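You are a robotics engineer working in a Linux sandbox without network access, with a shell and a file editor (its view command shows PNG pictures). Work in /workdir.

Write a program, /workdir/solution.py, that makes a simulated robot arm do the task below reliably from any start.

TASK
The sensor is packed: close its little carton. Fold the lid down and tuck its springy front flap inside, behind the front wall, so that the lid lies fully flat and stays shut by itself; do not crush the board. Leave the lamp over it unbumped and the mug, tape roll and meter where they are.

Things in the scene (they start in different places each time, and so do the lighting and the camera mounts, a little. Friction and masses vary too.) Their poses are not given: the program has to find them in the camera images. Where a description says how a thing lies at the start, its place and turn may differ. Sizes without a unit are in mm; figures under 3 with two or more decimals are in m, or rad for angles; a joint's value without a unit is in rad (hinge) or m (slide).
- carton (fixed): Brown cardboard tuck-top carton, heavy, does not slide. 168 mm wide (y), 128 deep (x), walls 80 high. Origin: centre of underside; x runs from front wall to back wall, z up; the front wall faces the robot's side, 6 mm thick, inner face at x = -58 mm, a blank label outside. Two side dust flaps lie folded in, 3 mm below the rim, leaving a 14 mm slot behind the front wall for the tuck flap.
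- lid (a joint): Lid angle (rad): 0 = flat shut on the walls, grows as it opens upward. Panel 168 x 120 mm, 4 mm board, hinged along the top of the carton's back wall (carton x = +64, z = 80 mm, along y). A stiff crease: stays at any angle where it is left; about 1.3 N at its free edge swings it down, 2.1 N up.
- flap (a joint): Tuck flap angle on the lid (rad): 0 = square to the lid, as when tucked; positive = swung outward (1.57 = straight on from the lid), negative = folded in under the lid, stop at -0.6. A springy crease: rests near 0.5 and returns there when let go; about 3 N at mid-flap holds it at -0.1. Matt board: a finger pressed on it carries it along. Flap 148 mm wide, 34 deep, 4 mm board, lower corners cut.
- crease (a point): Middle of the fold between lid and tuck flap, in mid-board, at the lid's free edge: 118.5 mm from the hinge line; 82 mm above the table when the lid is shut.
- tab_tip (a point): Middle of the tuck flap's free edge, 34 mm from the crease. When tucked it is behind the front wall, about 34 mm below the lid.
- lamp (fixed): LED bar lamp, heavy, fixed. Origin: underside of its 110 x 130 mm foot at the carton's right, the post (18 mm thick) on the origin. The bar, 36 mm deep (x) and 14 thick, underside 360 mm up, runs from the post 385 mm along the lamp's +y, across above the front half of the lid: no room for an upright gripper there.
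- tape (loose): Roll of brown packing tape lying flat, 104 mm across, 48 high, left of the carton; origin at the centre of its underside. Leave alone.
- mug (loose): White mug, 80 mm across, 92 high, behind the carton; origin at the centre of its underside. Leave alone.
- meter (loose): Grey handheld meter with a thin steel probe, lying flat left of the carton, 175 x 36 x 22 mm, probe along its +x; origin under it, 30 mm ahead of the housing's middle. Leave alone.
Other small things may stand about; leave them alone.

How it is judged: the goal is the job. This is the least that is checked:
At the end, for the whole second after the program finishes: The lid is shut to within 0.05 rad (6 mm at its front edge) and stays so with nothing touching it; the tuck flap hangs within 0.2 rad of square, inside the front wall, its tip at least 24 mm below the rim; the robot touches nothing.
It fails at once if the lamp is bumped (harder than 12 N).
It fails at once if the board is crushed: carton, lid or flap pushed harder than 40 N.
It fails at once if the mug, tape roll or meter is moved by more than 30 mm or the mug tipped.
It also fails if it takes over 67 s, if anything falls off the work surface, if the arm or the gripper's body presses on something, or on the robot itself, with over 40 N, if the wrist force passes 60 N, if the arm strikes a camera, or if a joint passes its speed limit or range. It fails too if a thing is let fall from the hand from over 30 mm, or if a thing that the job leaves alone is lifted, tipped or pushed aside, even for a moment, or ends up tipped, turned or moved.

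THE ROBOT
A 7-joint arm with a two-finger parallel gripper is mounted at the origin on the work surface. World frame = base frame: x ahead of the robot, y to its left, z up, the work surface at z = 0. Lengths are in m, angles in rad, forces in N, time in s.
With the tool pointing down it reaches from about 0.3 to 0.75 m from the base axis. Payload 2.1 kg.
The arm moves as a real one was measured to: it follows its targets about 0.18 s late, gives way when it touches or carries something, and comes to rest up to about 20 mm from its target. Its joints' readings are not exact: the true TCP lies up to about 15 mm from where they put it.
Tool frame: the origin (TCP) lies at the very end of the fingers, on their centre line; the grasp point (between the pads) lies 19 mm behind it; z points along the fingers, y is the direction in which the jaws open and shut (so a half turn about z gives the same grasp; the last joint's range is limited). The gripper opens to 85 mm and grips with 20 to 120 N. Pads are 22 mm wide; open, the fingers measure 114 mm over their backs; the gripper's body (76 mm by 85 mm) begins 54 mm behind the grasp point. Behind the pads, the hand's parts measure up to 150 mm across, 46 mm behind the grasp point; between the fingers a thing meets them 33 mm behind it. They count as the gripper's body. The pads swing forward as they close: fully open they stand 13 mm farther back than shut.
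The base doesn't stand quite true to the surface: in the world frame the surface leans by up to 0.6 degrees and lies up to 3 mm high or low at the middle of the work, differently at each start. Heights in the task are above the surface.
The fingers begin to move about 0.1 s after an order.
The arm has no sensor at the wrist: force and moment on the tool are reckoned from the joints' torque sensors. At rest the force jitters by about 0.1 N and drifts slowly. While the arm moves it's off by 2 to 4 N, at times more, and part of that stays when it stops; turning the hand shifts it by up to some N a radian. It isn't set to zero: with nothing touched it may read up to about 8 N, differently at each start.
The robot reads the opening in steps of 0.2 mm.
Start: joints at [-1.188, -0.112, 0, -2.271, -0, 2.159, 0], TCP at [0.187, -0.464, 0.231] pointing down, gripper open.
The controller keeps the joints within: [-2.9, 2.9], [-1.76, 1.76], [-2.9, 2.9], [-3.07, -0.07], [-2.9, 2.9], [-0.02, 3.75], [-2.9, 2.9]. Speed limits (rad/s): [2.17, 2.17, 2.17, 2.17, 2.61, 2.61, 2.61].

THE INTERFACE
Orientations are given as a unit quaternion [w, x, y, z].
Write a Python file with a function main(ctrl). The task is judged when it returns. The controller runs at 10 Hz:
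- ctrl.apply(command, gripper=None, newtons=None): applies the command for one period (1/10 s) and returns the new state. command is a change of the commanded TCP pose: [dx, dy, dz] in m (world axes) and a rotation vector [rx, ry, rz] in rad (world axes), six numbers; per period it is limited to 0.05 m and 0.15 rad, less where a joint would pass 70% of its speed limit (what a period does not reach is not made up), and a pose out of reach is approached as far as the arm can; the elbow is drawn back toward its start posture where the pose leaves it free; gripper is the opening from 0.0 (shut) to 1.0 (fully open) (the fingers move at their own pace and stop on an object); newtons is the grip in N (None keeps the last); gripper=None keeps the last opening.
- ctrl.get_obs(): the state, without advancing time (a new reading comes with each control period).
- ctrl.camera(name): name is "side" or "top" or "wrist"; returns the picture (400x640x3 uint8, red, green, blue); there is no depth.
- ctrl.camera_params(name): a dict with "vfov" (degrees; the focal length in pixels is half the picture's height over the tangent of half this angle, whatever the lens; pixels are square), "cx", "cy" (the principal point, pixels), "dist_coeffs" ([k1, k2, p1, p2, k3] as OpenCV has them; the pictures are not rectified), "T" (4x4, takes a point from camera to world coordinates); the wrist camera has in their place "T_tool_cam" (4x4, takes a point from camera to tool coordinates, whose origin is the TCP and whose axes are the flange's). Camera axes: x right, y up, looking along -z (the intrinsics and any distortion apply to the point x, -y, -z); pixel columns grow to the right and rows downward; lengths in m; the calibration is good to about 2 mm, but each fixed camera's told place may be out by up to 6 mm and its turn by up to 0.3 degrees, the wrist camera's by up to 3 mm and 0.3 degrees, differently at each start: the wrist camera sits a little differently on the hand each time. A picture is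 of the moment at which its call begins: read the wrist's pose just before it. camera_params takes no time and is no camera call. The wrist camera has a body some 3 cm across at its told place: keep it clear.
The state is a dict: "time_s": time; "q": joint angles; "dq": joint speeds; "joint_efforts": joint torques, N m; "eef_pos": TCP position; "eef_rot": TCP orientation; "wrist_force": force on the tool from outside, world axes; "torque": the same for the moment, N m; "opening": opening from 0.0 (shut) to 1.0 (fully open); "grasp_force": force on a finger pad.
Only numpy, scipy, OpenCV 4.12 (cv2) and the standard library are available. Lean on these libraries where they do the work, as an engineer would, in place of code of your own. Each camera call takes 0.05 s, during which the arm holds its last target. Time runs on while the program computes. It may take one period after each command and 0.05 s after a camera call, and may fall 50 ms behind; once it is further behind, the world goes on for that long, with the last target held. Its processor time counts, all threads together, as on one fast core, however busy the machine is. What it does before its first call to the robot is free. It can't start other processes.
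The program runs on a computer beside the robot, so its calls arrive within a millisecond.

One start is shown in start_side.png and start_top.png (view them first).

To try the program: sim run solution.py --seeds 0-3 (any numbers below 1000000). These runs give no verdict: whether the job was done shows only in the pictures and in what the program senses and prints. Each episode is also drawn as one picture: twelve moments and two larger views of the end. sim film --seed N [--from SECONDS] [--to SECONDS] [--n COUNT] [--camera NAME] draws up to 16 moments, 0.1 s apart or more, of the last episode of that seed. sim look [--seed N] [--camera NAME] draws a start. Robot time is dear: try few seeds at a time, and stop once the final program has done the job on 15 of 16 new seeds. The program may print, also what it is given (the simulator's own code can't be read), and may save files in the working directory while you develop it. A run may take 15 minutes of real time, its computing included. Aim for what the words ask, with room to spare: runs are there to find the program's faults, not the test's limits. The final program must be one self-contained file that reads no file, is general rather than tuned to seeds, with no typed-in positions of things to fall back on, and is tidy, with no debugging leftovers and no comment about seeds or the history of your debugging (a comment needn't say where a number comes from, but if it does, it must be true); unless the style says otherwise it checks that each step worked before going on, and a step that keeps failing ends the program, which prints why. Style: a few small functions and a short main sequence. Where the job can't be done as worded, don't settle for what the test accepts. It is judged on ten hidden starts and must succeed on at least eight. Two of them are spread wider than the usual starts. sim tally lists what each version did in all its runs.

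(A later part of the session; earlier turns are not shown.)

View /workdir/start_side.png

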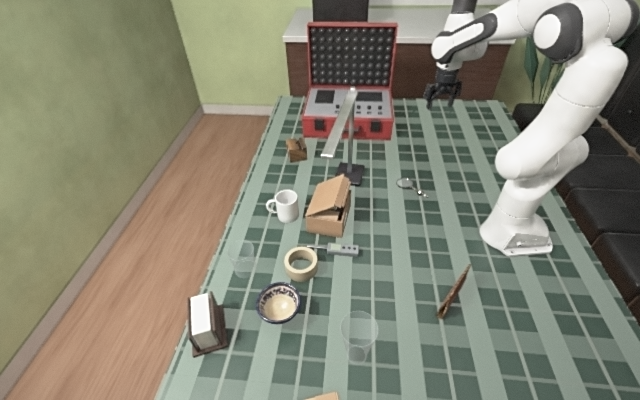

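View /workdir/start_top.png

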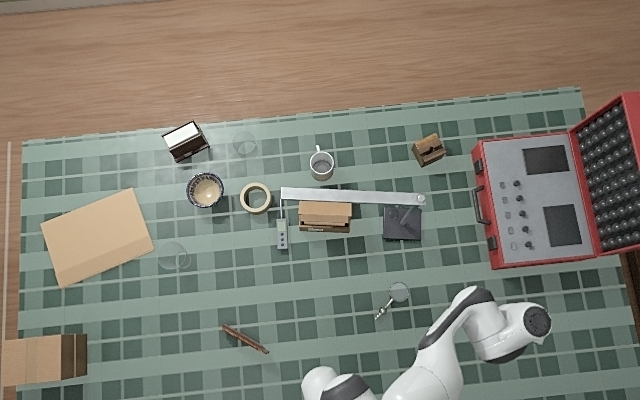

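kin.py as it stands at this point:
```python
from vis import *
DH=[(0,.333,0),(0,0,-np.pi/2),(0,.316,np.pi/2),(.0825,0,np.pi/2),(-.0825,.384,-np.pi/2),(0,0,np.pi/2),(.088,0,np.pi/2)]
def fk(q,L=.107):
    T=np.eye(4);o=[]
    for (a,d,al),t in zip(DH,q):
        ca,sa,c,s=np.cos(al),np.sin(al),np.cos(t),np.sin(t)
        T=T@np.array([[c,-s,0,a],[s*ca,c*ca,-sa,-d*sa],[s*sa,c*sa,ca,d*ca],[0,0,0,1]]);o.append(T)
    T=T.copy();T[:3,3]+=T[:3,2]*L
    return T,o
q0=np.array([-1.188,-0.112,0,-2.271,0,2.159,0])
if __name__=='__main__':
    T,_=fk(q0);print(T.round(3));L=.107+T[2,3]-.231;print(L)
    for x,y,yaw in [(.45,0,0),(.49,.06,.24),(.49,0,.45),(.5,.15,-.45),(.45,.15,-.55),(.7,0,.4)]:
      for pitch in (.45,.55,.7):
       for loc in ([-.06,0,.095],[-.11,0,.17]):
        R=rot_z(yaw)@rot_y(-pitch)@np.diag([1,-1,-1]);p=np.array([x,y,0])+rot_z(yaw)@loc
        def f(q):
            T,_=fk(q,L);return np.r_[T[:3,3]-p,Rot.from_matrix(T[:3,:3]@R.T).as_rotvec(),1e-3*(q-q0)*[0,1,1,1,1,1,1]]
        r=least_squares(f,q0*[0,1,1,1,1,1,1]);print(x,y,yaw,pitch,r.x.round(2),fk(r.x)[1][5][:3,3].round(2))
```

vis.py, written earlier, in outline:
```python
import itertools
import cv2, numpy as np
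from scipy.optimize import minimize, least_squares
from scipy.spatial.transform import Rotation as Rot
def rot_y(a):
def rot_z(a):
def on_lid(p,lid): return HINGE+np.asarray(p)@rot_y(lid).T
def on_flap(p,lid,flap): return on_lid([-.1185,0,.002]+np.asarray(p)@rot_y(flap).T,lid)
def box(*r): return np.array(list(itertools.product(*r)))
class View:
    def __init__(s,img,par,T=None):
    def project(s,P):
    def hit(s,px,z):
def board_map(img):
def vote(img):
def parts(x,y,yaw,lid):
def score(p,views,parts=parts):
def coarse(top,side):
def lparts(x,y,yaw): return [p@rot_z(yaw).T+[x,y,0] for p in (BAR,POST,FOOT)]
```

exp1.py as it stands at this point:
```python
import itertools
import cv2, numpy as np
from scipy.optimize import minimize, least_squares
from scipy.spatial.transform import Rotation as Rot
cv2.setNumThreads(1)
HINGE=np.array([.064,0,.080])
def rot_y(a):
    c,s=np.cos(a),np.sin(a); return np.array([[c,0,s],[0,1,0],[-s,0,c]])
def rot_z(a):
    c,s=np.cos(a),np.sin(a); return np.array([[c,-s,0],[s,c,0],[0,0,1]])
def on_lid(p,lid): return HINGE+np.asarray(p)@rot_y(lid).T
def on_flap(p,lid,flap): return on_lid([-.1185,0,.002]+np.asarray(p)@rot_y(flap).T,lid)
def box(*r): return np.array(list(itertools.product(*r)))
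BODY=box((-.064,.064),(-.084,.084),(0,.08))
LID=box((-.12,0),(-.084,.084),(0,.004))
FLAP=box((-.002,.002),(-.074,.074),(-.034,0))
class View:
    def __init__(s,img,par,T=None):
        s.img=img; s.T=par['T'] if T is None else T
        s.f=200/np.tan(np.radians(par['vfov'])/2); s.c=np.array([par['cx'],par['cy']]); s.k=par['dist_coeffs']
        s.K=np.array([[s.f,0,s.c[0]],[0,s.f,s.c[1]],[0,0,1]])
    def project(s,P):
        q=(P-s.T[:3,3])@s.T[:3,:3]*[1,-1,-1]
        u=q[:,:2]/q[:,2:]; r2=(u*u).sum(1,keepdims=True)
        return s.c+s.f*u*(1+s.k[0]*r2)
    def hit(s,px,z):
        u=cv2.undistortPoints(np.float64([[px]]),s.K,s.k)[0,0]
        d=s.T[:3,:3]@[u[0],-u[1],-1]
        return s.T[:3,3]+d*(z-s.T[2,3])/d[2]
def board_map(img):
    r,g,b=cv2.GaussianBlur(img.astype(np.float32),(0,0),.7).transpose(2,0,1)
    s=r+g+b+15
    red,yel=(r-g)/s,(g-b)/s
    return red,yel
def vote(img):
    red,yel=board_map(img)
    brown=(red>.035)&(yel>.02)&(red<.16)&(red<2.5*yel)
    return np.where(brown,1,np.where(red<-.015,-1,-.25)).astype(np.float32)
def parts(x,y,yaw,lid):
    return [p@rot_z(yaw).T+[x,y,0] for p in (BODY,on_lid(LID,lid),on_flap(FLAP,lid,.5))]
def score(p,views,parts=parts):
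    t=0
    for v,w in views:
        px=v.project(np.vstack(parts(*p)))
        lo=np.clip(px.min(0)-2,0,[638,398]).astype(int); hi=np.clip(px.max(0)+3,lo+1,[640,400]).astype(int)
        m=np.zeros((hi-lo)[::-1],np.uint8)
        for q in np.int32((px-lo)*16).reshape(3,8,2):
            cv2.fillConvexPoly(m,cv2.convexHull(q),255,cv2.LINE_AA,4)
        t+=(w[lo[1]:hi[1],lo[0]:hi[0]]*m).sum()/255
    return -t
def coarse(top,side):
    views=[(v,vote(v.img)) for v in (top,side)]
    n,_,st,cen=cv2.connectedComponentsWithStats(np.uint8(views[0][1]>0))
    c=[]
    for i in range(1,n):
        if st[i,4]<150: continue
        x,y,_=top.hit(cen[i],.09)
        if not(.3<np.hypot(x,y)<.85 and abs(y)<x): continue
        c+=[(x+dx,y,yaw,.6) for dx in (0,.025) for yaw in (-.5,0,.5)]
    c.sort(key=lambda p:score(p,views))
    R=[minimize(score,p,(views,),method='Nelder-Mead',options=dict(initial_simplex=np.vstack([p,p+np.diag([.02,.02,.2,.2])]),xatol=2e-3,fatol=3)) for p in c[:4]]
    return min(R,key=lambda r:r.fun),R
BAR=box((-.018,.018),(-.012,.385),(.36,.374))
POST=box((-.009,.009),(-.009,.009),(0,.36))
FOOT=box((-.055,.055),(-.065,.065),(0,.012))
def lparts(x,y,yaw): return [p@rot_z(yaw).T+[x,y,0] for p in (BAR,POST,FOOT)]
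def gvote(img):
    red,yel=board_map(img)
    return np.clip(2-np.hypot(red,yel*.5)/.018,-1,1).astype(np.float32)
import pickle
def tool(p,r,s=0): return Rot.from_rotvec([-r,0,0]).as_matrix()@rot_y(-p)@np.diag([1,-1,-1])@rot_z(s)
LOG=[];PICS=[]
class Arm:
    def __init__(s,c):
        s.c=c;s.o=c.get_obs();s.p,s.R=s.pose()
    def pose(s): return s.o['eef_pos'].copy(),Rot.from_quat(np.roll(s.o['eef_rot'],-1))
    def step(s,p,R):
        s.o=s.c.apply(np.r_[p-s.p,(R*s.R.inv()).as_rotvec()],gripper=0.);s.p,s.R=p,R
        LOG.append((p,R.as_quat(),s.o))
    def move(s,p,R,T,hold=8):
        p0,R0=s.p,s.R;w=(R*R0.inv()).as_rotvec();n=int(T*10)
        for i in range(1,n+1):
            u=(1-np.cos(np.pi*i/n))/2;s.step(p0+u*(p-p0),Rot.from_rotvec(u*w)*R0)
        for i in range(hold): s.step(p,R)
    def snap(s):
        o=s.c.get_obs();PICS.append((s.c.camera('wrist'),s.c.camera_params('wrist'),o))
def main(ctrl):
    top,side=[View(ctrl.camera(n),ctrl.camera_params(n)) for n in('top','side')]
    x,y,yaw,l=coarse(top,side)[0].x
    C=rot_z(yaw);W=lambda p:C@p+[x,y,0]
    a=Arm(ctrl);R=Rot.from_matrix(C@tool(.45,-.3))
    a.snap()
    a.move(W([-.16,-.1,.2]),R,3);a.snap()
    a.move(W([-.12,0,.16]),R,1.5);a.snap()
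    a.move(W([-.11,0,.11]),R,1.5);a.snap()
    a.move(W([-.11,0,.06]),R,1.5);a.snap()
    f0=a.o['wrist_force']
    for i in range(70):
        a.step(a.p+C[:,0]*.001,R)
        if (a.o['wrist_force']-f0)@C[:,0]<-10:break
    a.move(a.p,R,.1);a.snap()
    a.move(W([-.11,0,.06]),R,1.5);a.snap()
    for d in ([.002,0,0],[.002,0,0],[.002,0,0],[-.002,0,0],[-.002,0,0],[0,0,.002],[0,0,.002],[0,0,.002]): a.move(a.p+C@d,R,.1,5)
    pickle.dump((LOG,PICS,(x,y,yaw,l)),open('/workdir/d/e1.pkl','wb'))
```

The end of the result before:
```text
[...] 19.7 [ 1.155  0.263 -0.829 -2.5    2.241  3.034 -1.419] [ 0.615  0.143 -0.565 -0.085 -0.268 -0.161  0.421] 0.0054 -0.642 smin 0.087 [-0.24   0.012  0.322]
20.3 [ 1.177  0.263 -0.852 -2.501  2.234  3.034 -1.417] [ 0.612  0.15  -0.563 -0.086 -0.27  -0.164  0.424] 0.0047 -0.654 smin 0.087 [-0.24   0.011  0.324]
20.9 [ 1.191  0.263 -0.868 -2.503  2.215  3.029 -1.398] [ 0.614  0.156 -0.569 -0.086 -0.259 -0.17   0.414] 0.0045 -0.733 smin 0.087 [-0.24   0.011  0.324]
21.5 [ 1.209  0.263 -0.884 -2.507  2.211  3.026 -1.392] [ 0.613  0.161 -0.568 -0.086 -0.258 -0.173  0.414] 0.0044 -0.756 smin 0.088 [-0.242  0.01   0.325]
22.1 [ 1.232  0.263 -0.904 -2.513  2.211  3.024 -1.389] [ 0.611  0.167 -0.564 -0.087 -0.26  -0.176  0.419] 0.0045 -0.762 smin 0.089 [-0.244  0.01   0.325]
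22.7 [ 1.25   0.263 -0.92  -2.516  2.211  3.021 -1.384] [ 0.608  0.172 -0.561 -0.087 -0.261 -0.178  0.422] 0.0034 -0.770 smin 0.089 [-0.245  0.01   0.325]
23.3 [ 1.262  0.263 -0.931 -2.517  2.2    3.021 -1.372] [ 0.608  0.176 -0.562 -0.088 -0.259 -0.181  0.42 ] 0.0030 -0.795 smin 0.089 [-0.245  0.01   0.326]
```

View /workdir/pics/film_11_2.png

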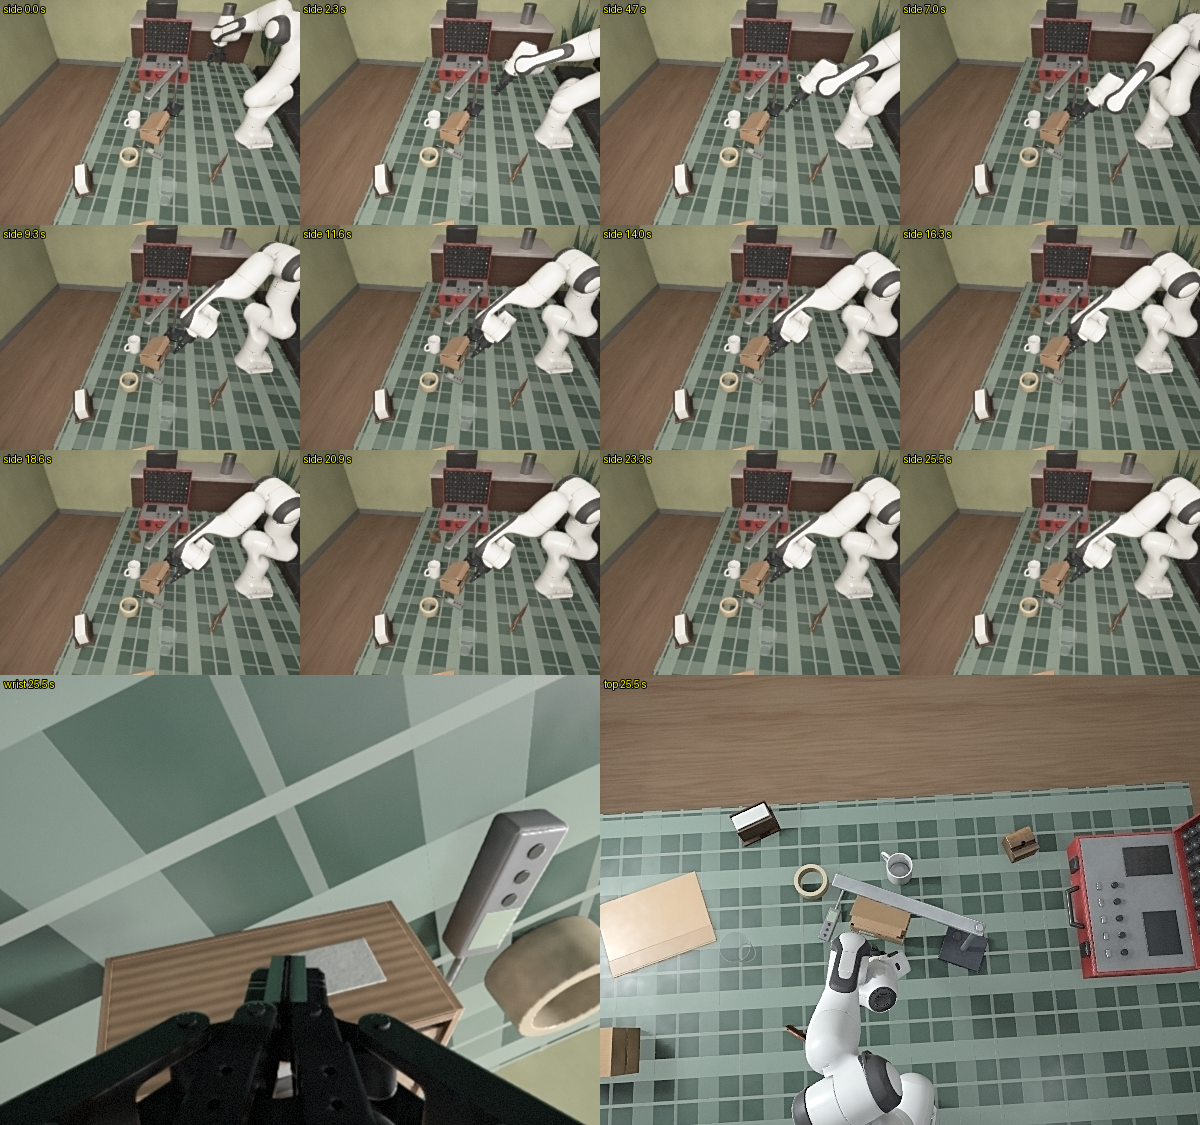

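```bash
cd /workdir; cat > t7.py <<'E'
from kin import *
import pickle
np.set_printoptions(suppress=True,linewidth=200,precision=3)
L,P,_=pickle.load(open('d/e1.pkl','rb'))
def jac(q):
    T,o=fk(q,.2808);return T,np.array([np.r_[np.cross(t[:3,2],T[:3,3]-t[:3,3]),t[:3,2]] for t in o]).T
Q=np.array([l[2]['q'] for l in L])
def sim(w,wj=np.ones(7)):
    q=q0.copy();out=[]
    for p,r,o in L:
        for k in range(2):
            T,J=jac(q);e=np.r_[p-T[:3,3],(Rot.from_quat(r)*Rot.from_matrix(T[:3,:3]).inv()).as_rotvec()]
            Ji=J.T@np.linalg.inv(J@J.T+1e-5*np.eye(6))
            q=q+Ji@e+(np.eye(7)-Ji@J)@(w*(q0-q))/2*(k>=0);q[3]=max(q[3],-3.05)
        out.append(q)
    return np.array(out)
for name,w in dict(excl=[0,1,1,1,1,1,1],odd=[0,0,1,0,1,0,1],q3=[0,0,1,0,0,0,0],q35=[0,0,1,0,1,0,0],all=[1]*7).items():
  for g in (.02,.05,.1,.2):
    S=sim(g*np.array(w));print(name,g,np.sqrt(((S[:-2]-Q[2:])**2).mean()).round(3),S[60],S[-1])
print(Q[62],Q[-1])
r=least_squares(lambda w:(sim(w)[:-2]-Q[2:]).ravel(),[0,.03,.05,.03,.03,.03,.03],diff_step=1e-2,max_nfev=15);print(r.x,np.sqrt((r.fun**2).mean()))
E
python3 t7.py
```

```text
excl 0.02 0.888 [ 0.159 -0.221  0.147 -2.85   0.7    3.171  0.012] [ 2.298 -0.357 -2.014 -2.775  0.725  3.601 -0.182]
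excl 0.05 1.082 [ 0.243 -0.228  0.012 -2.875  0.463  3.186  0.195] [-0.166  0.17   0.282 -2.838 -0.026  3.533  0.533]
excl 0.1 1.07 [ 0.266 -0.231 -0.037 -2.884  0.349  3.191  0.281] [-0.162  0.17   0.277 -2.838 -0.029  3.533  0.535]
excl 0.2 1.068 [ 0.271 -0.232 -0.049 -2.885  0.321  3.192  0.303] [-0.159  0.17   0.274 -2.838 -0.03   3.533  0.537]
odd 0.02 0.875 [ 0.189 -0.223  0.103 -2.858  0.633  3.176  0.065] [ 2.25  -0.414 -1.947 -2.753  0.835  3.635 -0.305]
odd 0.05 1.083 [ 0.26  -0.23  -0.023 -2.881  0.384  3.19   0.255] [-0.173  0.17   0.29  -2.838 -0.022  3.533  0.529]
odd 0.1 1.072 [ 0.275 -0.232 -0.06  -2.887  0.292  3.192  0.324] [-0.169  0.17   0.286 -2.838 -0.024  3.533  0.531]
odd 0.2 1.07 [ 0.277 -0.233 -0.066 -2.888  0.278  3.193  0.335] [-0.165  0.17   0.281 -2.838 -0.026  3.533  0.533]
q3 0.02 0.333 [ 0.015 -0.219  0.325 -2.821  0.908  3.144 -0.149] [ 0.38   0.175 -0.123 -2.424  2.582  3.153 -1.912]
q3 0.05 0.331 [ 0.091 -0.219  0.234 -2.835  0.814  3.158 -0.076] [ 0.32   0.175 -0.072 -2.417  2.624  3.159 -1.966]
q3 0.1 1.105 [ 0.156 -0.221  0.151 -2.849  0.707  3.17   0.007] [ 3.136 -2.859 -0.148 -2.373  0.086  5.258 -2.522]
q3 0.2 1.079 [ 0.204 -0.224  0.081 -2.862  0.595  3.179  0.094] [ 0.08   0.165  0.001 -2.834 -0.172  3.536  0.666]
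q35 0.02 0.855 [ 0.177 -0.222  0.12  -2.855  0.661  3.174  0.043] [ 2.192 -0.521 -1.865 -2.718  0.97   3.708 -0.481]
q35 0.05 1.095 [ 0.267 -0.231 -0.039 -2.884  0.344  3.191  0.285] [ 0.02   0.165  0.069 -2.835 -0.138  3.535  0.634]
q35 0.1 1.086 [ 0.293 -0.235 -0.113 -2.893  0.15   3.195  0.43 ] [ 0.016  0.165  0.074 -2.836 -0.136  3.535  0.632]
q35 0.2 1.087 [ 0.3   -0.236 -0.14  -2.895  0.074  3.196  0.487] [ 0.019  0.165  0.071 -2.836 -0.137  3.535  0.633]
all 0.02 0.243 [-0.003 -0.22   0.346 -2.818  0.927  3.141 -0.164] [ 0.712  0.181 -0.417 -2.462  2.403  3.116 -1.671]
all 0.05 0.228 [ 0.053 -0.219  0.281 -2.827  0.864  3.151 -0.115] [ 0.713  0.182 -0.419 -2.462  2.402  3.115 -1.669]
all 0.1 0.228 [ 0.096 -0.219  0.229 -2.836  0.807  3.159 -0.071] [ 0.708  0.181 -0.413 -2.461  2.404  3.116 -1.673]
all 0.2 0.234 [ 0.116 -0.22   0.203 -2.84   0.776  3.163 -0.046] [ 0.703  0.181 -0.409 -2.461  2.406  3.117 -1.675]
[ 0.071 -0.23   0.253 -2.836  0.854  3.138 -0.127] [ 1.272  0.263 -0.941 -2.518  2.19   3.021 -1.362]
[0.045 0.025 0.095 0.051 0.043 0.038 0.058] 0.22141457916998203
```

```bash
cd /workdir; cat > plan.py <<'E'
from vis import *
DH=[(0,.333,0),(0,0,-1),(0,.316,1),(.0825,0,1),(-.0825,.384,-1),(0,0,1),(.088,0,1)]
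TOOL=.281
SPH=[(4,0,.08,0,.055),(4,0,.07,-.1,.045),(4,0,0,-.22,.06),(5,0,0,0,.055),(5,.088,.04,0,.05),(6,0,0,0,.055),(6,0,0,.04,.048),(6,0,0,.08,.048),(6,.05,.05,.085,.033),(6,0,0,.13,.046),(6,0,0,.17,.046),(6,0,.04,.2,.03),(6,0,-.04,.2,.03),(6,0,0,.26,.025),(6,-.072,0,.138,.02)]
def frames(q):
    T=np.tile(np.eye(4),(len(q),1,1));out=[]
    for (a,d,s),t in zip(DH,q.T):
        c=1-abs(s);A=np.zeros_like(T)
        A[:]=[[0,0,0,a],[0,0,-s,-d*s],[0,0,c,d*c],[0,0,0,1]]
        A[:,:3,0]=np.c_[np.cos(t),np.sin(t)*c,np.sin(t)*s];A[:,:3,1]=np.c_[-np.sin(t),np.cos(t)*c,np.cos(t)*s]
        T=T@A;out.append(T)
    return np.stack(out,1)
def tool(p,r,s=0): return Rot.from_euler('ZXYZ',np.c_[0*p,-r,-p,0*p][:,:3] if 0 else None) if 0 else Rot.from_euler('XY',np.c_[-r,-p])*Rot.from_euler('XZ',np.c_[np.pi+0*s,s])
def rehearse(q0,route,lamp,gain=.05):
    n=len(route[0][0]);q=np.tile(q0,(n,1));F=frames(q)
    p0=F[:,6,:3,3]+TOOL*F[:,6,:3,2];R0=Rot.from_matrix(F[:,6,:3,:3]);M=np.full((n,5),9.)
    S=np.array(SPH);li=S[:,0].astype(int);Q=[]
    for p1,R1,steps in route:
        w=(R1*R0.inv()).as_rotvec()
        for u in np.arange(1,steps+1)/steps:
            p=F[:,6,:3,3]+TOOL*F[:,6,:3,2];z=F[:,:,:3,2]
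            J=np.concatenate([np.cross(z,p[:,None]-F[:,:,:3,3]),z],2)
            e=np.c_[p0+u*(p1-p0)-p,(Rot.from_rotvec(u*w)*R0*Rot.from_matrix(F[:,6,:3,:3]).inv()).as_rotvec()]
            H=J.transpose(0,2,1)@J;pull=gain*(q0-q)
            q=q+pull+(J@np.linalg.solve(H+1e-4*np.eye(6),(e-np.einsum('nj,njk->nk',pull,J))[...,None]))[...,0]
            F=frames(q)
            P=np.einsum('nsij,sj->nsi',F[:,li,:3,:3],S[:,1:4])+F[:,li,:3,3]
            Lp=(P-[lamp[0],lamp[1],0])@rot_z(lamp[2])
            dl=np.min([np.linalg.norm(Lp-np.clip(Lp,b[0],b[-1]),axis=2)-S[:,4] for b in (BAR,POST)],(0,2))
            ds=(np.linalg.norm(P-np.clip(P,0,[0,0,.333]),axis=2)-S[:,4]).min(1)-.08
            dj=np.minimum(q-[-2.9,-1.76,-2.9,-3.07,-2.9,-.02,-2.9],[2.9,1.76,2.9,-.07,2.9,3.75,2.9]-q).min(1)
            sm=np.sqrt(abs(np.linalg.eigvalsh(H)[:,0]))
            M=np.minimum(M,np.c_[dl,ds,dj,sm,0*sm])
        p0,R0=p1,R1;Q.append(q)
    return M,np.stack(Q,1)
q0=np.array([-1.188,-0.112,0,-2.271,0,2.159,0])
def plan(c,lid,lamp,gain=.05):
    G=np.array(list(itertools.product((.25,.35,.45,.55),(-.6,-.4,-.2,0,.2,.4,.6),(0,.15,.3),(0,.8),(.2,.45),(-.12,-.17))))
    p,r,dp,s,h,vx=G.T;C=Rot.from_euler('z',c[2]);o=np.array([c[0],c[1],0]);one=np.ones(len(G))
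    W=lambda x,z,y=0:C.apply(np.c_[x*one,.06*r+y,z*one])+o
    R1=C*tool(p+dp,r,s);R2=C*tool(p,r,0*s)
    hv=on_lid([-.105,0,.025],lid);lo=on_lid([-.1,0,.012],.42)
    up=np.c_[.187*one,-.464*one,np.maximum(h,.231)];Rs=Rot.from_matrix(np.tile(frames(q0[None])[0,6,:3,:3],(len(G),1,1)))
    route=[(up,Rs,3),(W(vx,h,.1*r),R1,16),(W(vx+.02,hv[2],.05*r),R1,6),(W(hv[0],hv[2]),R1,5),(W(lo[0],lo[2]),R1,3),(W(-.07,.16),R1,3),(W(-.1,.15),R2,6),(W(-.09,.06),R2,6),(W(-.06,.11),R2,4),(W(-.035,.085),R2,3)]
    M,Q=rehearse(q0,route,lamp,gain)
    sc=np.minimum(M[:,:4]/[.03,.03,.12,.09],1).min(1)-.1*abs(r)-.05*(h>.3)-.05*s-.05*dp
    return G,M,Q,sc
if __name__=='__main__':
    import time
    np.set_printoptions(suppress=True,linewidth=200,precision=3)
    rng=np.random.default_rng(0)
    cases=[(.513,-.028,-.398,.56),(.537,.091,.345,.68),(.583,.036,-.34,.5),(.652,-.06,.058,.57),(.625,-.015,-.337,.62),(.56,.146,-.16,.46),(.501,-.131,-.114,.68),(.519,.101,-.226,.73),(.492,.062,.236,.73),(.638,.043,.22,.7),(.49,0,0,.75),(.55,0,0,.75),(.6,0,0,.75),(.46,0,0,.75),(.47,-.15,.45,.75),(.47,.15,-.45,.75),(.69,0,0,.85)]
    for x,y,yaw,lid in cases:
        lamp=np.r_[(rot_z(yaw)@[-.035,-.27,0])[:2]+[x,y],yaw]
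        t=time.time();G,M,Q,sc=plan((x,y,yaw),lid,lamp);i=sc.argmax()
        print((x,y,yaw,lid),G[i],M[i,:4],Q[i,-2].round(2),round(time.time()-t,1))
E
python3 plan.py
```

```text
Traceback (most recent call last):
  File "/workdir/plan.py", line 55, in <module>
    t=time.time();G,M,Q,sc=plan((x,y,yaw),lid,lamp);i=sc.argmax()
                           ~~~~^^^^^^^^^^^^^^^^^^^^
  File "/workdir/plan.py", line 45, in plan
    M,Q=rehearse(q0,route,lamp,gain)
        ~~~~~~~~^^^^^^^^^^^^^^^^^^^^
  File "/workdir/plan.py", line 27, in rehearse
    P=np.einsum('nsij,sj->nsi',F[:,li,:3,:3],S[:,1:4])+F[:,li,:3,3]
      ~~~~~~~~~~~~~~~~~~~~~~~~~~~~~~~~~~~~~~~~~~~~~~~~^~~~~~~~~~~~~
ValueError: operands could not be broadcast together with shapes (672,15,3) (15,672,3)
```

```bash
cd /workdir; sed -i 's/+F\[:,li,:3,3\]/+F[:,li][...,:3,3]/' plan.py; python3 plan.py
```

```text
(0.513, -0.028, -0.398, 0.56) [ 0.55  0.4   0.3   0.    0.45 -0.12] [0.046 0.112 0.144 0.112] [-1.21 -0.69  1.64 -2.72  0.09  2.88  0.67] 0.8
(0.537, 0.091, 0.345, 0.68) [ 0.45  0.6   0.15  0.8   0.45 -0.12] [0.031 0.094 0.088 0.083] [-1.08 -0.69  1.66 -2.82  0.01  3.19  0.22] 0.8
(0.583, 0.036, -0.34, 0.5) [ 0.55  0.2   0.    0.8   0.2  -0.12] [0.031 0.107 0.124 0.097] [-1.45 -0.54  1.79 -2.59  0.09  3.01  0.65] 0.8
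(0.652, -0.06, 0.058, 0.57) [ 0.45 -0.2   0.3   0.    0.2  -0.12] [0.034 0.156 0.32  0.093] [-0.56  0.23  0.43 -2.35  0.8   2.89 -0.92] 0.7
(0.625, -0.015, -0.337, 0.62) [ 0.55  0.2   0.15  0.8   0.2  -0.12] [0.048 0.109 0.131 0.092] [-1.74 -0.52  1.94 -2.51  0.09  3.06  0.53] 0.7
(0.56, 0.146, -0.16, 0.46) [ 0.45  0.2   0.3   0.    0.45 -0.12] [0.033 0.153 0.308 0.099] [-1.25 -0.53  1.79 -2.54  0.25  2.86  0.5 ] 0.8
(0.501, -0.131, -0.114, 0.68) [ 0.35  0.6   0.15  0.8   0.45 -0.12] [0.013 0.087 0.063 0.092] [-1.38 -0.63  1.53 -2.8  -0.17  2.97  0.39] 0.8
(0.519, 0.101, -0.226, 0.73) [ 0.55  0.2   0.15  0.8   0.45 -0.12] [0.036 0.144 0.259 0.094] [-1.04 -0.6   1.66 -2.74  0.38  3.    0.5 ] 0.8
(0.492, 0.062, 0.236, 0.73) [ 0.25  0.6   0.3   0.8   0.45 -0.12] [0.016 0.082 0.048 0.096] [-0.93 -0.65  1.53 -2.77  0.02  2.78  0.28] 0.6
(0.638, 0.043, 0.22, 0.7) [ 0.55 -0.6   0.15  0.    0.2  -0.12] [0.029 0.186 0.49  0.176] [-0.71  0.3   0.51 -2.28  1.18  2.51 -1.29] 0.6
(0.49, 0, 0, 0.75) [ 0.45  0.6   0.15  0.8   0.45 -0.12] [0.024 0.093 0.081 0.101] [-0.99 -0.73  1.57 -2.86  0.03  2.95  0.43] 0.7
(0.55, 0, 0, 0.75) [ 0.55  0.6   0.15  0.8   0.45 -0.12] [0.042 0.115 0.152 0.111] [-1.25 -0.78  1.72 -2.76  0.02  3.12  0.42] 0.7
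(0.6, 0, 0, 0.75) [ 0.55  0.6   0.15  0.8   0.45 -0.12] [0.042 0.147 0.275 0.125] [-1.44 -0.78  1.81 -2.62 -0.02  3.11  0.41] 0.7
(0.46, 0, 0, 0.75) [ 0.25  0.6   0.3   0.8   0.45 -0.12] [0.015 0.085 0.056 0.098] [-0.92 -0.65  1.47 -2.79  0.01  2.65  0.42] 0.7
(0.47, -0.15, 0.45, 0.75) [ 0.55 -0.6   0.    0.    0.2  -0.12] [0.01  0.234 0.772 0.196] [-1.13  0.29  0.36 -2.23  0.7   2.03 -1.52] 0.7
(0.47, 0.15, -0.45, 0.75) [ 0.55  0.2   0.15  0.8   0.45 -0.12] [0.034 0.173 0.193 0.14 ] [-0.85 -0.81  1.66 -2.62  0.48  2.65  0.8 ] 0.8
(0.69, 0, 0, 0.85) [ 0.55 -0.4   0.3   0.    0.2  -0.12] [0.036 0.157 0.33  0.103] [-0.48  0.31  0.42 -2.24  1.3   2.86 -1.21] 0.8
```

```bash
cd /workdir; python3 - <<'E'
s=open('exp1.py').read()
s=s[:s.index('def main')]+'''
def main(ctrl):
    a=Arm(ctrl);T=lambda *x:Rot.from_matrix(tool(*x));A=np.array
    a.move(A([.42,-.15,.3]),T(.2,0),2.5,20)
    a.move(A([.42,.1,.22]),T(.4,.6),2.5,30)
    a.move(A([.42,.1,.22]),T(.4,.6,.8),1,15)
    a.move(A([.45,-.05,.2]),T(.4,-.6),3,30)
    a.move(A([.48,0,.18]),T(.45,0),2,30)
    pickle.dump((LOG,PICS,0),open('/workdir/d/e2.pkl','wb'))
'''
open('exp2.py','w').write(s)
E
sim run exp2.py --seeds 3; sed -i 's/e1.pkl/e2.pkl/' t7.py; python3 t7.py; sed 's/e1.pkl/e2.pkl/; s/L,P,(x,y,yaw,l)=\(.*\);C=rot_z(yaw)/L,P,_=\1;x=y=0;C=np.eye(3)/' t6.py > t8.py; python3 t8.py
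```

```text
seed 3: ran (24.8 s)
  peaks (forces smoothed over 0.04 s; joint_speed as a share of its limit): {'wrist_N': 0.65, 'joint_speed': 0.6}
seed 3 drawn, picture: /workdir/pics/film_12_3.png
1 run
excl 0.02 0.245 [-0.42  -0.691  0.73  -2.772 -0.057  2.482  0.195] [ 0.023 -0.29  -0.03  -2.813 -0.032  2.972  0.023]
excl 0.05 0.185 [-0.303 -0.634  0.6   -2.768 -0.216  2.47   0.311] [ 0.015 -0.29  -0.019 -2.813 -0.02   2.972  0.014]
excl 0.1 0.179 [-0.228 -0.605  0.519 -2.764 -0.303  2.456  0.374] [ 0.001 -0.29  -0.002 -2.813 -0.002  2.972  0.001]
excl 0.2 0.212 [-0.191 -0.593  0.48  -2.762 -0.341  2.449  0.402] [-0.    -0.29   0.    -2.813  0.     2.972 -0.   ]
odd 0.02 0.3 [-0.429 -0.697  0.74  -2.773 -0.043  2.483  0.185] [-0.001 -0.29   0.001 -2.813  0.001  2.972 -0.001]
odd 0.05 0.263 [-0.319 -0.64   0.617 -2.769 -0.197  2.472  0.297] [ 0.022 -0.29  -0.028 -2.813 -0.03   2.972  0.021]
odd 0.1 0.263 [-0.251 -0.613  0.543 -2.766 -0.278  2.461  0.356] [ 0.007 -0.29  -0.01  -2.813 -0.01   2.972  0.007]
odd 0.2 0.27 [-0.231 -0.606  0.523 -2.765 -0.299  2.457  0.371] [ 0.    -0.29  -0.    -2.813 -0.     2.972  0.   ]
q3 0.02 0.255 [-0.497 -0.74   0.817 -2.772  0.066  2.482  0.106] [-0.024 -0.29   0.03  -2.813  0.033  2.972 -0.023]
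q3 0.05 0.058 [-0.422 -0.692  0.731 -2.772 -0.055  2.482  0.194] [ 0.049 -0.291 -0.063 -2.812 -0.067  2.972  0.048]
q3 0.1 0.123 [-0.33  -0.645  0.63  -2.77  -0.182  2.474  0.286] [-0.042 -0.291  0.054 -2.812  0.058  2.972 -0.042]
q3 0.2 0.284 [-0.217 -0.601  0.507 -2.764 -0.314  2.454  0.382] [-0.04  -0.291  0.051 -2.812  0.054  2.972 -0.039]
q35 0.02 0.241 [-0.47  -0.722  0.787 -2.773  0.022  2.483  0.138] [ 0.039 -0.291 -0.05  -2.813 -0.053  2.972  0.038]
q35 0.05 0.129 [-0.383 -0.671  0.688 -2.772 -0.112  2.48   0.235] [ 0.026 -0.29  -0.033 -2.813 -0.036  2.972  0.026]
q35 0.1 0.068 [-0.306 -0.635  0.603 -2.769 -0.213  2.47   0.308] [ 0.001 -0.29  -0.001 -2.813 -0.002  2.972  0.001]
q35 0.2 0.17 [-0.246 -0.611  0.538 -2.765 -0.283  2.46   0.36 ] [-0.001 -0.29   0.001 -2.813  0.001  2.972 -0.001]
all 0.02 0.393 [-0.523 -0.76   0.847 -2.772  0.113  2.48   0.072] [-0.306 -0.304  0.386 -2.798  0.402  2.951 -0.289]
all 0.05 0.426 [-0.496 -0.74   0.816 -2.772  0.066  2.482  0.106] [-0.318 -0.305  0.4   -2.797  0.415  2.95  -0.299]
all 0.1 0.456 [-0.471 -0.723  0.787 -2.773  0.023  2.483  0.137] [-0.272 -0.301  0.344 -2.801  0.36   2.956 -0.259]
all 0.2 0.473 [-0.443 -0.705  0.756 -2.773 -0.022  2.483  0.17 ] [-0.258 -0.3    0.326 -2.802  0.342  2.957 -0.246]
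[-0.326 -0.619  0.63  -2.755 -0.174  2.462  0.276] [ 0.034 -0.297 -0.041 -2.812 -0.008  2.955 -0.014]
[-0.     0.008  0.065  1.806  0.167 -0.032 -0.007] 0.018306695887589975
0.6 [-1.16  -0.128  0.012 -2.294  0.001  2.159 -0.026] [ 0.708  0.001 -0.693 -0.    -0.106  0.     0.081] 0.0033 -0.009 smin 0.212 [ 0.167 -0.37   0.51 ]
1.2 [-1.012 -0.317  0.076 -2.437  0.069  2.159 -0.194] [ 0.687  0.015 -0.654 -0.003 -0.248  0.014  0.195] 0.0063 -0.014 smin 0.219 [ 0.211 -0.28   0.528]
1.8 [-0.768 -0.465  0.139 -2.515  0.15   2.159 -0.367] [ 0.659  0.039 -0.61  -0.01  -0.342  0.042  0.271] 0.0114 -0.031 smin 0.219 [ 0.257 -0.176  0.547]
2.4 [-0.58  -0.485  0.159 -2.515  0.174  2.188 -0.464] [ 0.652  0.046 -0.599 -0.013 -0.362  0.05   0.283] 0.0096 -0.095 smin 0.219 [ 0.285 -0.116  0.553]
3.0 [-0.53  -0.485  0.139 -2.511  0.174  2.193 -0.472] [ 0.653  0.039 -0.598 -0.013 -0.363  0.05   0.283] 0.0077 -0.140 smin 0.220 [ 0.288 -0.109  0.555]
3.6 [-0.494 -0.485  0.104 -2.511  0.169  2.194 -0.472] [ 0.653  0.029 -0.599 -0.012 -0.362  0.049  0.283] 0.0073 -0.190 smin 0.221 [ 0.287 -0.11   0.555]
4.2 [-0.466 -0.485  0.077 -2.511  0.155  2.194 -0.472] [ 0.653  0.021 -0.599 -0.011 -0.362  0.044  0.283] 0.0060 -0.233 smin 0.221 [ 0.286 -0.112  0.556]
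4.8 [-0.443 -0.485  0.059 -2.511  0.141  2.198 -0.472] [ 0.653  0.015 -0.599 -0.01  -0.364  0.041  0.284] 0.0076 -0.264 smin 0.221 [ 0.286 -0.111  0.556]
5.4 [-0.384 -0.531  0.155 -2.604  0.072  2.309 -0.32 ] [ 0.61   0.047 -0.582 -0.006 -0.426  0.022  0.323] 0.0086 -0.252 smin 0.216 [ 0.283 -0.056  0.533]
6.0 [-0.33  -0.617  0.45  -2.743 -0.077  2.447  0.055] [ 0.504  0.143 -0.53   0.008 -0.538 -0.025  0.394] 0.0150 -0.174 smin 0.173 [0.26  0.052 0.488]
6.6 [-0.327 -0.619  0.782 -2.755 -0.27   2.462  0.468] [ 0.425  0.257 -0.475  0.029 -0.582 -0.094  0.423] 0.0200 -0.177 smin 0.136 [0.24  0.145 0.451]
7.2 [-0.343 -0.565  0.902 -2.712 -0.403  2.425  0.656] [ 0.427  0.308 -0.464  0.041 -0.563 -0.147  0.41 ] 0.0171 -0.242 smin 0.124 [0.24  0.179 0.439]
7.8 [-0.306 -0.525  0.859 -2.701 -0.47   2.406  0.704] [ 0.471  0.293 -0.496  0.044 -0.522 -0.165  0.38 ] 0.0212 -0.322 smin 0.123 [0.244 0.177 0.441]
8.4 [-0.241 -0.491  0.792 -2.696 -0.528  2.384  0.747] [ 0.519  0.265 -0.533  0.044 -0.474 -0.175  0.345] 0.0202 -0.418 smin 0.126 [0.247 0.176 0.444]
9.0 [-0.176 -0.461  0.725 -2.691 -0.577  2.362  0.782] [ 0.558  0.237 -0.564  0.043 -0.428 -0.179  0.311] 0.0189 -0.509 smin 0.130 [0.249 0.174 0.446]
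9.6 [-0.111 -0.437  0.661 -2.687 -0.618  2.343  0.812] [ 0.589  0.209 -0.589  0.041 -0.387 -0.18   0.281] 0.0173 -0.595 smin 0.136 [0.25  0.173 0.448]
10.2 [-0.052 -0.418  0.601 -2.683 -0.651  2.325  0.846] [ 0.612  0.184 -0.606  0.039 -0.354 -0.178  0.256] 0.0177 -0.676 smin 0.141 [0.252 0.172 0.45 ]
10.8 [-0.046 -0.414  0.596 -2.682 -0.655  2.323  1.372] [ 0.615  0.181 -0.609  0.039 -0.35  -0.177  0.253] 0.0235 -0.815 smin 0.142 [0.252 0.172 0.45 ]
11.4 [-0.045 -0.414  0.597 -2.681 -0.656  2.319  1.637] [ 0.615  0.181 -0.609  0.039 -0.348 -0.178  0.252] 0.0086 -0.882 smin 0.142 [0.252 0.173 0.45 ]
12.0 [ 0.006 -0.401  0.545 -2.678 -0.682  2.304  1.657] [ 0.63   0.161 -0.621  0.037 -0.323 -0.176  0.233] 0.0138 -0.934 smin 0.148 [0.253 0.172 0.451]
12.6 [ 0.056 -0.389  0.496 -2.675 -0.705  2.291  1.673] [ 0.643  0.143 -0.63   0.036 -0.302 -0.173  0.217] 0.0132 -0.986 smin 0.153 [0.255 0.171 0.452]
13.2 [ 0.103 -0.389  0.385 -2.694 -0.725  2.361  1.649] [ 0.645  0.11  -0.636  0.036 -0.303 -0.168  0.214] 0.0116 -1.081 smin 0.157 [0.261 0.149 0.451]
13.8 [ 0.116 -0.486  0.076 -2.848 -0.721  2.705  1.318] [ 0.544  0.037 -0.586  0.054 -0.47  -0.169  0.326] 0.0064 -1.296 smin 0.128 [0.249 0.05  0.436]
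14.4 [ 0.399 -0.546 -0.579 -2.918 -0.494  2.899  0.626] [ 0.328 -0.088 -0.456  0.056 -0.667 -0.101  0.467] -0.0015 -1.334 smin 0.142 [ 0.236 -0.048  0.407]
15.0 [ 0.712 -0.723 -1.137 -2.836 -0.32   2.776  0.089] [ 0.189 -0.238 -0.321  0.041 -0.73  -0.09   0.512] -0.0216 -1.069 smin 0.124 [ 0.243 -0.122  0.391]
15.6 [ 0.789 -0.778 -1.274 -2.748 -0.151  2.652 -0.174] [ 0.148 -0.319 -0.261  0.02  -0.731 -0.051  0.52 ] -0.0283 -0.822 smin 0.134 [ 0.256 -0.157  0.391]
16.2 [ 0.789 -0.766 -1.259 -2.745 -0.025  2.649 -0.273] [ 0.149 -0.317 -0.263  0.003 -0.732 -0.009  0.521] -0.0267 -0.703 smin 0.132 [ 0.258 -0.155  0.394]
16.8 [ 0.763 -0.711 -1.213 -2.744  0.093  2.649 -0.357] [ 0.173 -0.311 -0.284 -0.012 -0.725  0.031  0.516] -0.0256 -0.638 smin 0.125 [ 0.261 -0.149  0.399]
17.4 [ 0.733 -0.665 -1.167 -2.742  0.196  2.642 -0.43 ] [ 0.202 -0.311 -0.307 -0.025 -0.712  0.066  0.507] -0.0231 -0.606 smin 0.119 [ 0.263 -0.145  0.403]
18.0 [ 0.7   -0.622 -1.122 -2.739  0.287  2.63  -0.495] [ 0.238 -0.312 -0.334 -0.035 -0.693  0.097  0.493] -0.0213 -0.603 smin 0.113 [ 0.265 -0.141  0.407]
18.6 [ 0.665 -0.583 -1.076 -2.734  0.369  2.615 -0.553] [ 0.28  -0.313 -0.364 -0.043 -0.669  0.125  0.476] -0.0196 -0.626 smin 0.109 [ 0.267 -0.138  0.411]
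19.2 [ 0.593 -0.52  -0.933 -2.737  0.407  2.64  -0.569] [ 0.362 -0.265 -0.435 -0.045 -0.627  0.127  0.445] -0.0255 -0.732 smin 0.106 [ 0.273 -0.116  0.421]
19.8 [ 0.425 -0.402 -0.563 -2.794  0.33   2.838 -0.405] [ 0.417 -0.116 -0.517 -0.035 -0.599  0.069  0.425] -0.0116 -0.693 smin 0.102 [ 0.276 -0.046  0.414]
20.4 [ 0.119 -0.308 -0.139 -2.812  0.042  2.946 -0.069] [ 0.433 -0.02  -0.55  -0.004 -0.58   0.006  0.415] -0.0077 -0.601 smin 0.143 [ 0.278 -0.007  0.399]
21.0 [ 0.047 -0.297 -0.055 -2.812 -0.008  2.955 -0.014] [ 0.436 -0.007 -0.554  0.001 -0.577 -0.001  0.413] -0.0013 -0.568 smin 0.154 [ 0.278 -0.003  0.396]
21.6 [ 0.043 -0.297 -0.051 -2.812 -0.008  2.955 -0.014] [ 0.436 -0.006 -0.554  0.001 -0.577 -0.001  0.413] -0.0006 -0.564 smin 0.154 [ 0.278 -0.002  0.396]
22.2 [ 0.04  -0.297 -0.047 -2.812 -0.008  2.955 -0.014] [ 0.436 -0.006 -0.554  0.001 -0.576 -0.001  0.413] -0.0005 -0.560 smin 0.154 [ 0.278 -0.002  0.396]
22.8 [ 0.037 -0.297 -0.044 -2.812 -0.008  2.955 -0.014] [ 0.436 -0.005 -0.554  0.001 -0.576 -0.001  0.413] -0.0005 -0.557 smin 0.154 [ 0.278 -0.002  0.396]
```

```bash
cd /workdir; cat > t7.py <<'E'
from kin import *
import pickle
np.set_printoptions(suppress=True,linewidth=200,precision=3)
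Ls=[pickle.load(open(f'd/e{i}.pkl','rb'))[0] for i in (1,2)]
def jac(q):
    T,o=fk(q,.2808);return T,np.array([np.r_[np.cross(t[:3,2],T[:3,3]-t[:3,3]),t[:3,2]] for t in o]).T
X=[];Y=[]
for L in Ls:
  for i in range(5,len(L)-6,3):
    q=L[i][2]['q'];dq=(L[i+3][2]['q']-L[i-3][2]['q'])/6
    U,s,V=np.linalg.svd(jac(q)[1]);n=V[-1]*np.sign(V[-1][0])
    if s[-1]>.05 and q[3]>-3.0: X.append(n*(q0-q));Y.append(n@dq)
X=np.array(X);Y=np.array(Y)
for cols in ([0,1,2,3,4,5,6],[2],[2,4],[2,3,4],[1,2,3,4,5]):
    w=np.linalg.lstsq(X[:,cols],Y)[0];print(cols,w,np.std(X[:,cols]@w-Y),Y.std())
def sim(L,w):
    q=q0.copy();out=[]
    for p,r,o in L:
        T,J=jac(q);e=np.r_[p-T[:3,3],(Rot.from_quat(r)*Rot.from_matrix(T[:3,:3]).inv()).as_rotvec()]
        Ji=J.T@np.linalg.inv(J@J.T+1e-5*np.eye(6))
        q=q+Ji@e+(np.eye(7)-Ji@J)@(w*(q0-q));q[3]=max(q[3],-3.05)
        out.append(q)
    return np.array(out)[:-2]-np.array([l[2]['q'] for l in L])[2:]
for w0 in ([0,0,.065,1.8,.167,0,0],[0,0,.08,0,.06,0,0]):
  r=least_squares(lambda w:np.vstack([sim(L,w) for L in Ls]).ravel(),np.array(w0)+.001,max_nfev=15);print(r.x,[np.sqrt((sim(L,r.x)**2).mean()) for L in Ls])
E
python3 t7.py
```

```text
[0, 1, 2, 3, 4, 5, 6] [-0.003  0.056  0.041  0.802  0.083 -0.005 -0.008] 0.003264985500715411 0.012918678154007672
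[2] [0.014] 0.011199240991724332 0.012918678154007672
[2, 4] [0.045 0.039] 0.008703019408926232 0.012918678154007672
[2, 3, 4] [0.062 1.06  0.103] 0.0038935721423863723 0.012918678154007672
[1, 2, 3, 4, 5] [0.038 0.051 0.759 0.081 0.026] 0.0034390577001223877 0.012918678154007672
[-0.     0.005  0.065  0.601  0.07   0.047  0.006] [np.float64(0.030938142770911836), np.float64(0.020249558571765514)]
[ 0.018 -0.585  0.283 -0.025  0.033  0.37   0.116] [np.float64(1.0539978815678475), np.float64(0.07968690361456301)]
```

```bash
cd /workdir; sed -i 's/gain=.05/gain=np.array([0,0,.065,.6,.07,.05,0])/g' plan.py; python3 plan.py
```

```text
(0.513, -0.028, -0.398, 0.56) [ 0.55  0.4   0.3   0.    0.45 -0.12] [0.046 0.112 0.142 0.101] [-1.22 -0.59  1.58 -2.72 -0.24  2.87  0.91] 0.8
(0.537, 0.091, 0.345, 0.68) [ 0.45  0.6   0.15  0.8   0.45 -0.12] [0.031 0.098 0.095 0.08 ] [-1.08 -0.69  1.67 -2.82  0.02  3.19  0.21] 0.7
(0.583, 0.036, -0.34, 0.5) [ 0.55  0.4   0.    0.8   0.2  -0.12] [0.037 0.109 0.131 0.098] [-1.47 -0.59  1.84 -2.47 -0.25  2.78  0.92] 0.8
(0.652, -0.06, 0.058, 0.57) [ 0.45 -0.2   0.15  0.8   0.2  -0.12] [0.029 0.176 0.433 0.1  ] [-0.27  0.21  0.14 -2.33  0.92  2.85 -1.01] 0.7
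(0.625, -0.015, -0.337, 0.62) [ 0.55  0.4   0.15  0.8   0.2  -0.12] [0.052 0.11  0.133 0.097] [-1.71 -0.6   1.93 -2.4  -0.26  2.86  0.82] 0.7
(0.56, 0.146, -0.16, 0.46) [ 0.45  0.2   0.3   0.    0.45 -0.12] [0.033 0.153 0.304 0.091] [-1.28 -0.47  1.79 -2.54  0.06  2.87  0.64] 0.6
(0.501, -0.131, -0.114, 0.68) [ 0.35  0.6   0.15  0.8   0.45 -0.12] [0.013 0.086 0.058 0.08 ] [-1.38 -0.52  1.45 -2.78 -0.59  2.92  0.68] 0.8
(0.519, 0.101, -0.226, 0.73) [ 0.55  0.2   0.15  0.8   0.45 -0.12] [0.036 0.144 0.259 0.094] [-1.04 -0.6   1.66 -2.74  0.38  3.    0.5 ] 0.6
(0.492, 0.062, 0.236, 0.73) [ 0.25  0.6   0.3   0.8   0.45 -0.12] [0.016 0.086 0.061 0.087] [-0.93 -0.75  1.59 -2.76  0.29  2.76  0.08] 0.7
(0.638, 0.043, 0.22, 0.7) [ 0.55  0.6   0.15  0.8   0.45 -0.12] [0.047 0.145 0.263 0.102] [-1.57 -0.75  1.81 -2.56 -0.48  3.28  0.61] 0.8
(0.49, 0, 0, 0.75) [ 0.45  0.6   0.15  0.8   0.45 -0.12] [0.024 0.094 0.086 0.102] [-0.99 -0.74  1.57 -2.86  0.04  2.95  0.43] 0.8
(0.55, 0, 0, 0.75) [ 0.55  0.6   0.15  0.8   0.45 -0.12] [0.042 0.114 0.148 0.108] [-1.26 -0.75  1.67 -2.76 -0.27  3.11  0.64] 0.8
(0.6, 0, 0, 0.75) [ 0.55  0.6   0.15  0.8   0.45 -0.12] [0.042 0.146 0.266 0.115] [-1.47 -0.73  1.76 -2.6  -0.39  3.09  0.7 ] 0.8
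(0.46, 0, 0, 0.75) [ 0.25  0.6   0.3   0.8   0.45 -0.12] [0.015 0.088 0.064 0.105] [-0.93 -0.73  1.52 -2.79  0.2   2.65  0.28] 0.8
(0.47, -0.15, 0.45, 0.75) [ 0.55 -0.6   0.    0.    0.2  -0.17] [0.008 0.234 0.775 0.197] [-0.98  0.28  0.2  -2.22  0.74  2.   -1.55] 0.6
(0.47, 0.15, -0.45, 0.75) [ 0.55  0.2   0.15  0.8   0.45 -0.12] [0.034 0.176 0.223 0.152] [-0.84 -0.92  1.68 -2.61  0.67  2.59  0.67] 0.8
(0.69, 0, 0, 0.85) [ 0.55 -0.4   0.3   0.    0.2  -0.12] [0.031 0.157 0.329 0.101] [-0.1   0.29  0.03 -2.23  1.41  2.77 -1.25] 0.7
```

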